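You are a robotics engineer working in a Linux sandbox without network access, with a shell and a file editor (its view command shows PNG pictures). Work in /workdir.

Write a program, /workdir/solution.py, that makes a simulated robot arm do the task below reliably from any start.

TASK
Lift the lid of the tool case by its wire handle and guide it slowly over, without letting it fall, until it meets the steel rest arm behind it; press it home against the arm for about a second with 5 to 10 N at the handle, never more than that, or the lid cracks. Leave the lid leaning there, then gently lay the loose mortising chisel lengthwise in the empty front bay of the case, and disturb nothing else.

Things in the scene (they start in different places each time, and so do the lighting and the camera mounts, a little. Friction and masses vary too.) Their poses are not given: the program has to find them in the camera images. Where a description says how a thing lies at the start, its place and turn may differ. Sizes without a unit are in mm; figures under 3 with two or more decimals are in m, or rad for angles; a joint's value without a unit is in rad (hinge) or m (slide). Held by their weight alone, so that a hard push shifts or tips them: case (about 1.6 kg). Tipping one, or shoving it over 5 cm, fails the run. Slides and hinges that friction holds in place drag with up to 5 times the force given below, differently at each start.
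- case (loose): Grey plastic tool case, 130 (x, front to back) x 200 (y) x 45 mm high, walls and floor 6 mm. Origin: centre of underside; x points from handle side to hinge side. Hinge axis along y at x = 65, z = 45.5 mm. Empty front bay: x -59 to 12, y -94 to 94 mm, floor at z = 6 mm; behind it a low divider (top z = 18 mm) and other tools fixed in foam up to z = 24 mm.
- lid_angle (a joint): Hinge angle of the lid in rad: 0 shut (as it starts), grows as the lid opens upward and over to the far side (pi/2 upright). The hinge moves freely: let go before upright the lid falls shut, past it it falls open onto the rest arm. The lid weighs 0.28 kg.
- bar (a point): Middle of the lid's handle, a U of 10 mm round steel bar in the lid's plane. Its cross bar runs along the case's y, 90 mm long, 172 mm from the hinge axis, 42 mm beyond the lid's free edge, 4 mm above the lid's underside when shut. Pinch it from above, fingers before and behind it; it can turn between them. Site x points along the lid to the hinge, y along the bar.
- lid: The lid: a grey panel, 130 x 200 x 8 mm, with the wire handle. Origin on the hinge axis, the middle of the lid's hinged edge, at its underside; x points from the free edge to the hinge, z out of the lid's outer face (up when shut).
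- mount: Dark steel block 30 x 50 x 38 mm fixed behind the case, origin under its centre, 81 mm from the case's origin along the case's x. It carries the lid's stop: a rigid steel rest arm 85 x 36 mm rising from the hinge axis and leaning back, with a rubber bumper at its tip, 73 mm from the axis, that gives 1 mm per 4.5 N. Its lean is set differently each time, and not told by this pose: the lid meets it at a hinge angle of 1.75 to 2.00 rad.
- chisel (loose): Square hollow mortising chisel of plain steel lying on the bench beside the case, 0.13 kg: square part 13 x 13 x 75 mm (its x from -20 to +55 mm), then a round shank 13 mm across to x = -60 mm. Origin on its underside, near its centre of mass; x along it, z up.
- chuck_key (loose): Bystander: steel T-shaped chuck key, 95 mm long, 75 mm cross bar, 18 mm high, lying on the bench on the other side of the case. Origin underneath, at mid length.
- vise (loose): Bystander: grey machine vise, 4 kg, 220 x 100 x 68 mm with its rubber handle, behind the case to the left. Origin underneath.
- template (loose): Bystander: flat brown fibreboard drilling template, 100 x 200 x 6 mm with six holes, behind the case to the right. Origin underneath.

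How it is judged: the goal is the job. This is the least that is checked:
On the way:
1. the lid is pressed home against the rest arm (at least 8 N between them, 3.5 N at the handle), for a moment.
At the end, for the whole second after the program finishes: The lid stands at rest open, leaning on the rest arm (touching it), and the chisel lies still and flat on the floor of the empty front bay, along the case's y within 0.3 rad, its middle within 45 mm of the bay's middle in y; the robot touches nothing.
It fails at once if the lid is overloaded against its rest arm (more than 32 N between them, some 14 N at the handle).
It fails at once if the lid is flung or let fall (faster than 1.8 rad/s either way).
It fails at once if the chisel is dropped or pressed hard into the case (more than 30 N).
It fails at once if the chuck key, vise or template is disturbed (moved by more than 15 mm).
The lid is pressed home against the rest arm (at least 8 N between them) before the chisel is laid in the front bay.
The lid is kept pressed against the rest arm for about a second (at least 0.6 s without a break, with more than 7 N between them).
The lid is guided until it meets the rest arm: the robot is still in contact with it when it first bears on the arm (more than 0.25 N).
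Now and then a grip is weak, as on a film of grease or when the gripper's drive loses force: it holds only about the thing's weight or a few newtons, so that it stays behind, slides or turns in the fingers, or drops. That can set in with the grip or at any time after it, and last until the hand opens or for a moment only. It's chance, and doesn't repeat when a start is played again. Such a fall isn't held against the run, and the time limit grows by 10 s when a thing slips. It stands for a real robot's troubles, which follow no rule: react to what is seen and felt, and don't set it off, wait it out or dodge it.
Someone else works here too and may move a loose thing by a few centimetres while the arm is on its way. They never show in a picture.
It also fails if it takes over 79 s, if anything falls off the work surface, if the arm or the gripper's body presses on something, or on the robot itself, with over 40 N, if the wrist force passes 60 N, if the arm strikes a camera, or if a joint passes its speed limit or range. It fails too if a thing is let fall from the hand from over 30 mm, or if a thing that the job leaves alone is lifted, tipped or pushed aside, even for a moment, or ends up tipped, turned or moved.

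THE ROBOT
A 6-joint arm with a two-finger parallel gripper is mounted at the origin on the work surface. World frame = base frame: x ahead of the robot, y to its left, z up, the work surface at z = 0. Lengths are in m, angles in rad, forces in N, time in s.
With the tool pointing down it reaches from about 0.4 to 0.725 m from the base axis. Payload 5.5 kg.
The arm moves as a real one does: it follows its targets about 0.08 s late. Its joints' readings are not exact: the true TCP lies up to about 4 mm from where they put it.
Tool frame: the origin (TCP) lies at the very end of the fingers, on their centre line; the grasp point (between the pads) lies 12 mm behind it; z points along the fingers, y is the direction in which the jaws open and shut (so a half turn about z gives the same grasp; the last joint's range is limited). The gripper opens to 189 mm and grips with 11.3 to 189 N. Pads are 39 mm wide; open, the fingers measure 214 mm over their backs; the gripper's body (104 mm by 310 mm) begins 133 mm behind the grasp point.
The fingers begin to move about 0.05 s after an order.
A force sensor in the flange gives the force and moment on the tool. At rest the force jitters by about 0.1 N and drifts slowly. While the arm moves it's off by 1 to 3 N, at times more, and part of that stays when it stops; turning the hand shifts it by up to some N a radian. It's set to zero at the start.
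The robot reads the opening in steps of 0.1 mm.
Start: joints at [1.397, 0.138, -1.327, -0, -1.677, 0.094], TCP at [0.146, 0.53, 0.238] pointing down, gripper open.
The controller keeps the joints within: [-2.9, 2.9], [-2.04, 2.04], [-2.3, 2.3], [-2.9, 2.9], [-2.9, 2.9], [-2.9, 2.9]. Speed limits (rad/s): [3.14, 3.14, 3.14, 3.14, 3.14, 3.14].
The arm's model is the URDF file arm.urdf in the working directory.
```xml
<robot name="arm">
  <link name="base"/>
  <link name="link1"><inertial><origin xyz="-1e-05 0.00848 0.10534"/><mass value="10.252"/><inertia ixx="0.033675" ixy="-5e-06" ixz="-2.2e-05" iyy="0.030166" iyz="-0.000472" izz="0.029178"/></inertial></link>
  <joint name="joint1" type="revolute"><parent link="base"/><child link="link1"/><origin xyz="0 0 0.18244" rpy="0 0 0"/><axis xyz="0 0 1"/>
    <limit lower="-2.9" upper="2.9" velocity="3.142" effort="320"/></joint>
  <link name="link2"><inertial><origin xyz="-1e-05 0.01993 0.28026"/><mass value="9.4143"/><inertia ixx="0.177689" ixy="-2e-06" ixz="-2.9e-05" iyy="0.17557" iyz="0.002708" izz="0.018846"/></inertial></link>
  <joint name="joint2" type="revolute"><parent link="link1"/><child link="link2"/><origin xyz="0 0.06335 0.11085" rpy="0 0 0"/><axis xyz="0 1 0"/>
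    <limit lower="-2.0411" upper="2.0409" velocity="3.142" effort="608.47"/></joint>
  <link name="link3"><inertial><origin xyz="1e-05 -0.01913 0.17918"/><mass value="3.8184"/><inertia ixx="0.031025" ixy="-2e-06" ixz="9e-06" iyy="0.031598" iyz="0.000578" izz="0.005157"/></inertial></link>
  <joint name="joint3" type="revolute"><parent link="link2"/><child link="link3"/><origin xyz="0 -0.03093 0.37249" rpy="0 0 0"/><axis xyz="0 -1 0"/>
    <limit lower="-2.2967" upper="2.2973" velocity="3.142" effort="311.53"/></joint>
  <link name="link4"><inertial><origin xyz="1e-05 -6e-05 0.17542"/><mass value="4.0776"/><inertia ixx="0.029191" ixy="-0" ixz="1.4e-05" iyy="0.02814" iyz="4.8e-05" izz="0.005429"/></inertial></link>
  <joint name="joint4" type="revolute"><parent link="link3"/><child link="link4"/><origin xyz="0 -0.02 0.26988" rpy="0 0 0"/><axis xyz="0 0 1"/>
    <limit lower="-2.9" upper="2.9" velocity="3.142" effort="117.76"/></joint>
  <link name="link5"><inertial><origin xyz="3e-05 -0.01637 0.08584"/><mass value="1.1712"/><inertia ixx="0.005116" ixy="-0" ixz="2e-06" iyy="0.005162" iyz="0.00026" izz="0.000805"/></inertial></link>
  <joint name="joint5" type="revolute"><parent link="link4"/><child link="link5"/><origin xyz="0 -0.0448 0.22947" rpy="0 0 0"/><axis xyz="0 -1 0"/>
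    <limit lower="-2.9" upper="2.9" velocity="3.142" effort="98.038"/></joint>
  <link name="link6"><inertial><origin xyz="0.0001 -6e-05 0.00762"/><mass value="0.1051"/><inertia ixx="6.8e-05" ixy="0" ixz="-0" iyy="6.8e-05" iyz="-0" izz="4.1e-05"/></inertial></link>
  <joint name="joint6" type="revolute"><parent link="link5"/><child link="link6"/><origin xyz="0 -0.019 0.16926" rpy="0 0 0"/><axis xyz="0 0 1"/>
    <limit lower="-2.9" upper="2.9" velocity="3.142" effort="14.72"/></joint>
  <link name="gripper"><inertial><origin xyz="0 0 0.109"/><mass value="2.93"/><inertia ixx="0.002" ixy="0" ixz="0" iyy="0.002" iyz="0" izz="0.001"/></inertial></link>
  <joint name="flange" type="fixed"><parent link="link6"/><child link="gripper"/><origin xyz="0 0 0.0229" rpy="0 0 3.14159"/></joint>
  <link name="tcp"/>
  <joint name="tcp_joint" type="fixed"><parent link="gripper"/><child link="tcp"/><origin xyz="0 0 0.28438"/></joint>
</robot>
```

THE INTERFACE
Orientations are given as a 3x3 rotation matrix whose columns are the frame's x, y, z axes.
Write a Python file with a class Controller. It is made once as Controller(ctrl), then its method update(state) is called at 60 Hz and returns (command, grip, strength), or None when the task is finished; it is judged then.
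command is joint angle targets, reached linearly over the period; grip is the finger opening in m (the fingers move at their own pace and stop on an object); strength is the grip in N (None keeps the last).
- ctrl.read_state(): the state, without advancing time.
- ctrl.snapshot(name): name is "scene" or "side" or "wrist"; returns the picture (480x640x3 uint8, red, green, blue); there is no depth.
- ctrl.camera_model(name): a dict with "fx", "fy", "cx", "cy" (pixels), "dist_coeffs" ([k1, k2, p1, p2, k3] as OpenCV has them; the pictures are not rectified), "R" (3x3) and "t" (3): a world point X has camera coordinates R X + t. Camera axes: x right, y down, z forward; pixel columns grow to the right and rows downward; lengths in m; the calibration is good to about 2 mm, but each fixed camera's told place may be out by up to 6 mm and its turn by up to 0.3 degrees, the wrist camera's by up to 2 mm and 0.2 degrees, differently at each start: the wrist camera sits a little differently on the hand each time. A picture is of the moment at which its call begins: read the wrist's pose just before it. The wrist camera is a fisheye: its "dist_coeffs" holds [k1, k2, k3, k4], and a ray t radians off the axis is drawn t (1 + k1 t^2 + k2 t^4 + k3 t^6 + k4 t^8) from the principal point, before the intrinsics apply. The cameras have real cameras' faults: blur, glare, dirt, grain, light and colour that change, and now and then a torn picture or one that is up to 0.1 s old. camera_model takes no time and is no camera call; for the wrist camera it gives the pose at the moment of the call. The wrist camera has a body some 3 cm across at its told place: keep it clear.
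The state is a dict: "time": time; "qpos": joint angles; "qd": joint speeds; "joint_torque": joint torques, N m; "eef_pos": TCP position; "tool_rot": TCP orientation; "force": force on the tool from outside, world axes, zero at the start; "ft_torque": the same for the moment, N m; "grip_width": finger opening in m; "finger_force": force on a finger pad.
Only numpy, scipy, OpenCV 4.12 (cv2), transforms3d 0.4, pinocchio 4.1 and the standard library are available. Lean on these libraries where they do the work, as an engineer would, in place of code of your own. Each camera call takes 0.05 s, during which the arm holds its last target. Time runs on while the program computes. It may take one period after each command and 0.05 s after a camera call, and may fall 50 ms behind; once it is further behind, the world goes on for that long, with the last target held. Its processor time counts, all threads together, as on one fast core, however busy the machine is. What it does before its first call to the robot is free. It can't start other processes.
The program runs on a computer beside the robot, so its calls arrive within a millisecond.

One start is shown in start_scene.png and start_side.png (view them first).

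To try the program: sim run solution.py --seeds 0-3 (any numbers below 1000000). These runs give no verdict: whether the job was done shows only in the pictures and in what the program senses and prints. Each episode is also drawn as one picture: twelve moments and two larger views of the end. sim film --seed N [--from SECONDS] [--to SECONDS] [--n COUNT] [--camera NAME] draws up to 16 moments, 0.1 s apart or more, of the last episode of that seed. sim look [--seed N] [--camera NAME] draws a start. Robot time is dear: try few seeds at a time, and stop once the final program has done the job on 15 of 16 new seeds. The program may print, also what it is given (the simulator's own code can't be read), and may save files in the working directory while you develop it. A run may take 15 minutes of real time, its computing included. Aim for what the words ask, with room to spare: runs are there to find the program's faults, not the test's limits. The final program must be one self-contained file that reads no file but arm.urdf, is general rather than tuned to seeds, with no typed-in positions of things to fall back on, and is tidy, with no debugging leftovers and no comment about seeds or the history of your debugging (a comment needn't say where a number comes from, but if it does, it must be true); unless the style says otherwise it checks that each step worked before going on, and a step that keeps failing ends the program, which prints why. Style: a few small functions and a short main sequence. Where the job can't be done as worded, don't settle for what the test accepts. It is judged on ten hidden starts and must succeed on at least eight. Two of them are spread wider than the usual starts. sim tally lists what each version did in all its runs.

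View /workdir/start_scene.png

View /workdir/start_side.png

```bash
cd /workdir; ls -la; sim --help; sim run --help; sim look --help; sim film --help; nproc; python3 --version
```

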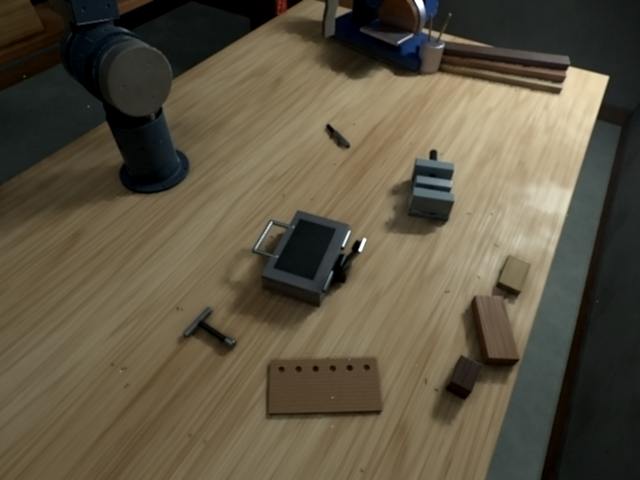

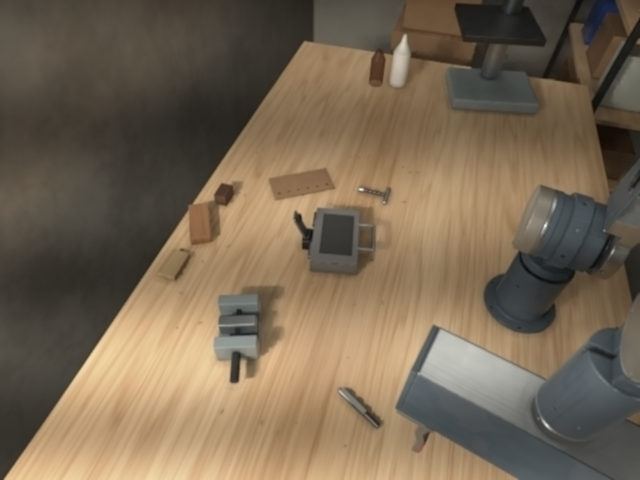

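```text
total 668
drwxr-xr-x  3 agent agent   4096 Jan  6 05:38 .
drwxr-xr-x 23 root  root    4096 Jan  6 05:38 ..
-rw-r--r--  1 agent agent   3053 Jan  1  1970 arm.urdf
drwxr-xr-x  2 agent agent   4096 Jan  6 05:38 pics
-rw-r--r--  1 agent agent 354675 Jan  1  1970 start_scene.png
-rw-r--r--  1 agent agent 308738 Jan  1  1970 start_side.png
usage: sim [-h] {run,look,film,tally} ...

positional arguments:
  {run,look,film,tally}

options:
  -h, --help            show this help message and exit
usage: sim run [-h] [--seeds SEEDS] [--film] program

positional arguments:
  program

options:
  -h, --help     show this help message and exit
  --seeds SEEDS
  --film
usage: sim look [-h] [--seed SEED] [--camera CAMERA]

options:
  -h, --help       show this help message and exit
  --seed SEED
  --camera CAMERA
usage: sim film [-h] [--seed SEED] [--from START] [--to STOP] [--n N]
                [--camera CAMERA]

options:
  -h, --help       show this help message and exit
  --seed SEED
  --from START
  --to STOP
  --n N
  --camera CAMERA
4
Python 3.13.15
```

```bash
cd /workdir; cat arm.urdf | head -5; ls pics; for s in 1 2 3; do sim look --seed $s; done; sim look --seed 1 --camera wrist; ls pics; sim tally
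```

```text
<robot name="arm">
  <link name="base"/>
  <link name="link1"><inertial><origin xyz="-1e-05 0.00848 0.10534"/><mass value="10.252"/><inertia ixx="0.033675" ixy="-5e-06" ixz="-2.2e-05" iyy="0.030166" iyz="-0.000472" izz="0.029178"/></inertial></link>
  <joint name="joint1" type="revolute"><parent link="base"/><child link="link1"/><origin xyz="0 0 0.18244" rpy="0 0 0"/><axis xyz="0 0 1"/>
    <limit lower="-2.9" upper="2.9" velocity="3.142" effort="320"/></joint>
picture: /workdir/pics/look_1.png
picture: /workdir/pics/look_2.png
picture: /workdir/pics/look_3.png
picture: /workdir/pics/look_4.png
look_1.png
look_2.png
look_3.png
look_4.png
no runs yet
```

View /workdir/pics/look_1.png

View /workdir/pics/look_2.png

View /workdir/pics/look_3.png

View /workdir/pics/look_4.png

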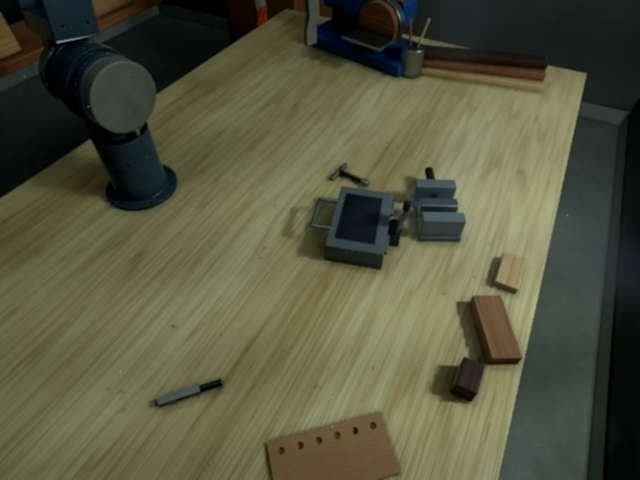

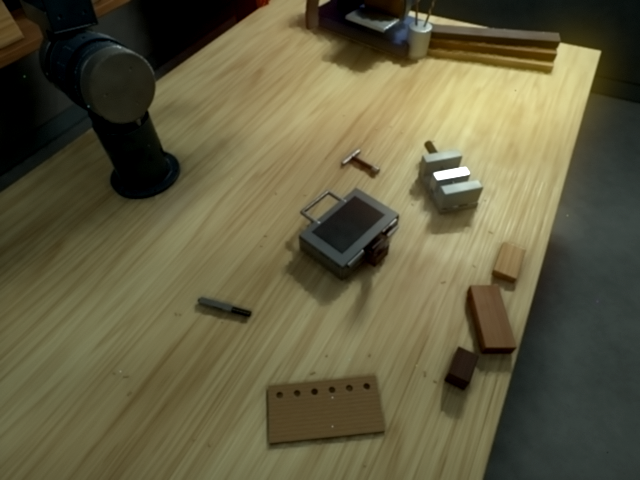

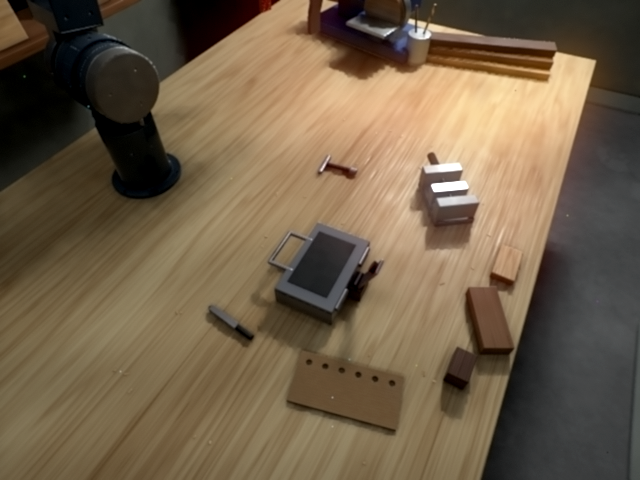

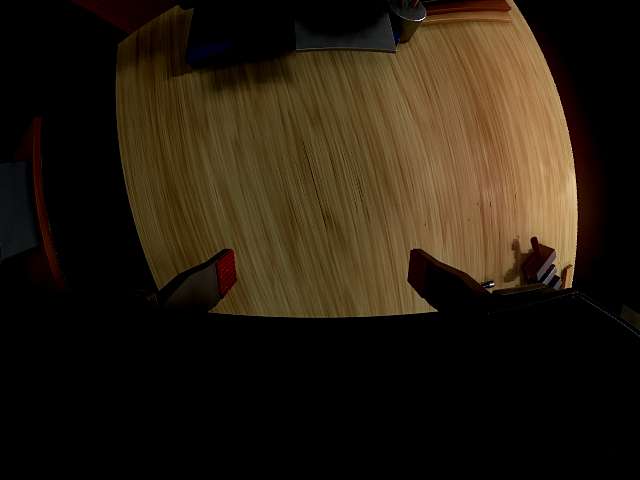

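```bash
cd /workdir; mkdir -p dev data; cat > dev/probe.py <<'E'
import numpy as np, pickle, time, os
class Controller:
    def __init__(s, ctrl):
        s.c=ctrl
    def update(s, st):
        d={'st':st}
        for n in ('scene','side','wrist'):
            d[n]=(s.c.camera_model(n), [s.c.snapshot(n) for _ in range(2)])
        k=len([f for f in os.listdir('data') if f.startswith('p')])
        pickle.dump(d,open(f'data/p{k}_{os.getpid()}.pkl','wb'))
        if k==0:
            print(st)
            for n in ('scene','side','wrist'): print(n,d[n][0])
        return None
E
time sim run dev/probe.py --seeds 0-11; ls data; sim tally
```

```text
seed 0: ran (1.6 s)
  peaks (forces smoothed over 0.04 s; joint_speed as a share of its limit): {'wrist_N': 0.05, 'joint_speed': 0.0}
seed 1: ran (1.6 s)
  peaks (forces smoothed over 0.04 s; joint_speed as a share of its limit): {'wrist_N': 0.05, 'joint_speed': 0.0}
seed 2: ran (1.6 s)
  peaks (forces smoothed over 0.04 s; joint_speed as a share of its limit): {'wrist_N': 0.05, 'joint_speed': 0.0}
  printed:
    {'time': 0.0, 'qpos': array([ 1.39660274e+00,  1.37981350e-01, -1.32780655e+00,  1.10403841e-04,
           -1.67669944e+00,  9.36024029e-02]), 'qd': array([-0.0001929 , -0.00040895,  0.00088217,  0.00055429,  0.00048427,
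           -0.00047585]), 'joint_torque': array([ 7.49000905e-03, -7.06798200e+01,  4.97074645e+01, -2.58709302e+00,
           -4.68302546e-02, -6.60832405e-03]), 'eef_pos': array([0.1454243 , 0.53022761, 0.23803256]), 'tool_rot': array([[ 2.64595304e-01,  9.64359505e-01, -2.63185718e-04],
           [ 9.64359120e-01, -2.64595434e-01, -8.62120416e-04],
           [-9.01031757e-04, -2.56925333e-05, -9.99999594e-01]]), 'force': array([0., 0., 0.]), 'ft_torque': array([-7.55332016e-05,  7.14821692e-04,  5.39042357e-04]), 'finger_force': 0.0, 'grip_width': 0.188544}
    scene {'fx': 422.91999999999996, 'fy': 422.91999999999996, 'cx': 319.5, 'cy': 239.5, 'dist_coeffs': array([-0.05,  0.06,  0.  ,  0.  ,  0.  ]), 'R': array([[ 0.87603253,  0.48201439, -0.01513725],
           [ 0.36979243, -0.69156144, -0.62048073],
           [-0.30954898,  0.53796366, -0.78407559]]), 't': array([-0.47360066, -0.17457115,  1.13901935])}
    side {'fx': 438.34666666666664, 'fy': 438.34666666666664, 'cx': 319.5, 'cy': 239.5, 'dist_coeffs': array([-0.05,  0.06,  0.  ,  0.  ,  0.  ]), 'R': array([[-9.70321611e-01, -2.41816317e-01,  9.16688115e-04],
           [-1.85362907e-01,  7.41349306e-01, -6.45013022e-01],
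           [ 1.55295088e-01, -6.26039995e-01, -7.64171029e-01]]), 't': array([0.54149974, 0.14860216, 1.20228556])}
    wrist {'fx': 247.03200000000004, 'fy': 247.12800000000004, 'cx': 319.044, 'cy': 241.42800000000003, 'dist_coeffs': array([-0.02242,  0.00425, -0.00316,  0.00027]), 'R': array([[ 9.64400370e-01, -2.64446455e-01, -1.03855473e-06],
           [-2.57372499e-01, -9.38603514e-01,  2.29745166e-01],
           [-6.07562694e-02, -2.21566056e-01, -9.73250820e-01]]), 't': array([0.00447879, 0.50623005, 0.61342973])}
seed 3: ran (1.6 s)
  peaks (forces smoothed over 0.04 s; joint_speed as a share of its limit): {'wrist_N': 0.05, 'joint_speed': 0.0}
seed 4: ran (1.6 s)
  peaks (forces smoothed over 0.04 s; joint_speed as a share of its limit): {'wrist_N': 0.05, 'joint_speed': 0.0}
seed 5: ran (1.6 s)
  peaks (forces smoothed over 0.04 s; joint_speed as a share of its limit): {'wrist_N': 0.05, 'joint_speed': 0.0}
seed 6: ran (1.6 s)
  peaks (forces smoothed over 0.04 s; joint_speed as a share of its limit): {'wrist_N': 0.05, 'joint_speed': 0.0}
seed 7: ran (1.6 s)
  peaks (forces smoothed over 0.04 s; joint_speed as a share of its limit): {'wrist_N': 0.05, 'joint_speed': 0.0}
seed 8: ran (1.6 s)
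  peaks (forces smoothed over 0.04 s; joint_speed as a share of its limit): {'wrist_N': 0.05, 'joint_speed': 0.0}
seed 9: ran (1.6 s)
  peaks (forces smoothed over 0.04 s; joint_speed as a share of its limit): {'wrist_N': 0.05, 'joint_speed': 0.0}
seed 10: ran (1.6 s)
  peaks (forces smoothed over 0.04 s; joint_speed as a share of its limit): {'wrist_N': 0.05, 'joint_speed': 0.0}
seed 11: ran (1.6 s)
  peaks (forces smoothed over 0.04 s; joint_speed as a share of its limit): {'wrist_N': 0.05, 'joint_speed': 0.0}
12 run
p0_1164.pkl
p10_3599.pkl
p11_3603.pkl
p1_1163.pkl
p2_1162.pkl
p3_1161.pkl
p4_2349.pkl
p5_2375.pkl
p6_2383.pkl
p7_2386.pkl
p8_3495.pkl
p9_3547.pkl
version 1, dev/probe.py: 12 runs, on seeds 0-11; peak wrist force 0 N, highest fall 0 mm, largest shift of a thing to be left alone 0 mm
The program as it stands hasn't run.

real	0m22.313s
user	0m0.038s
sys	0m0.000s
```

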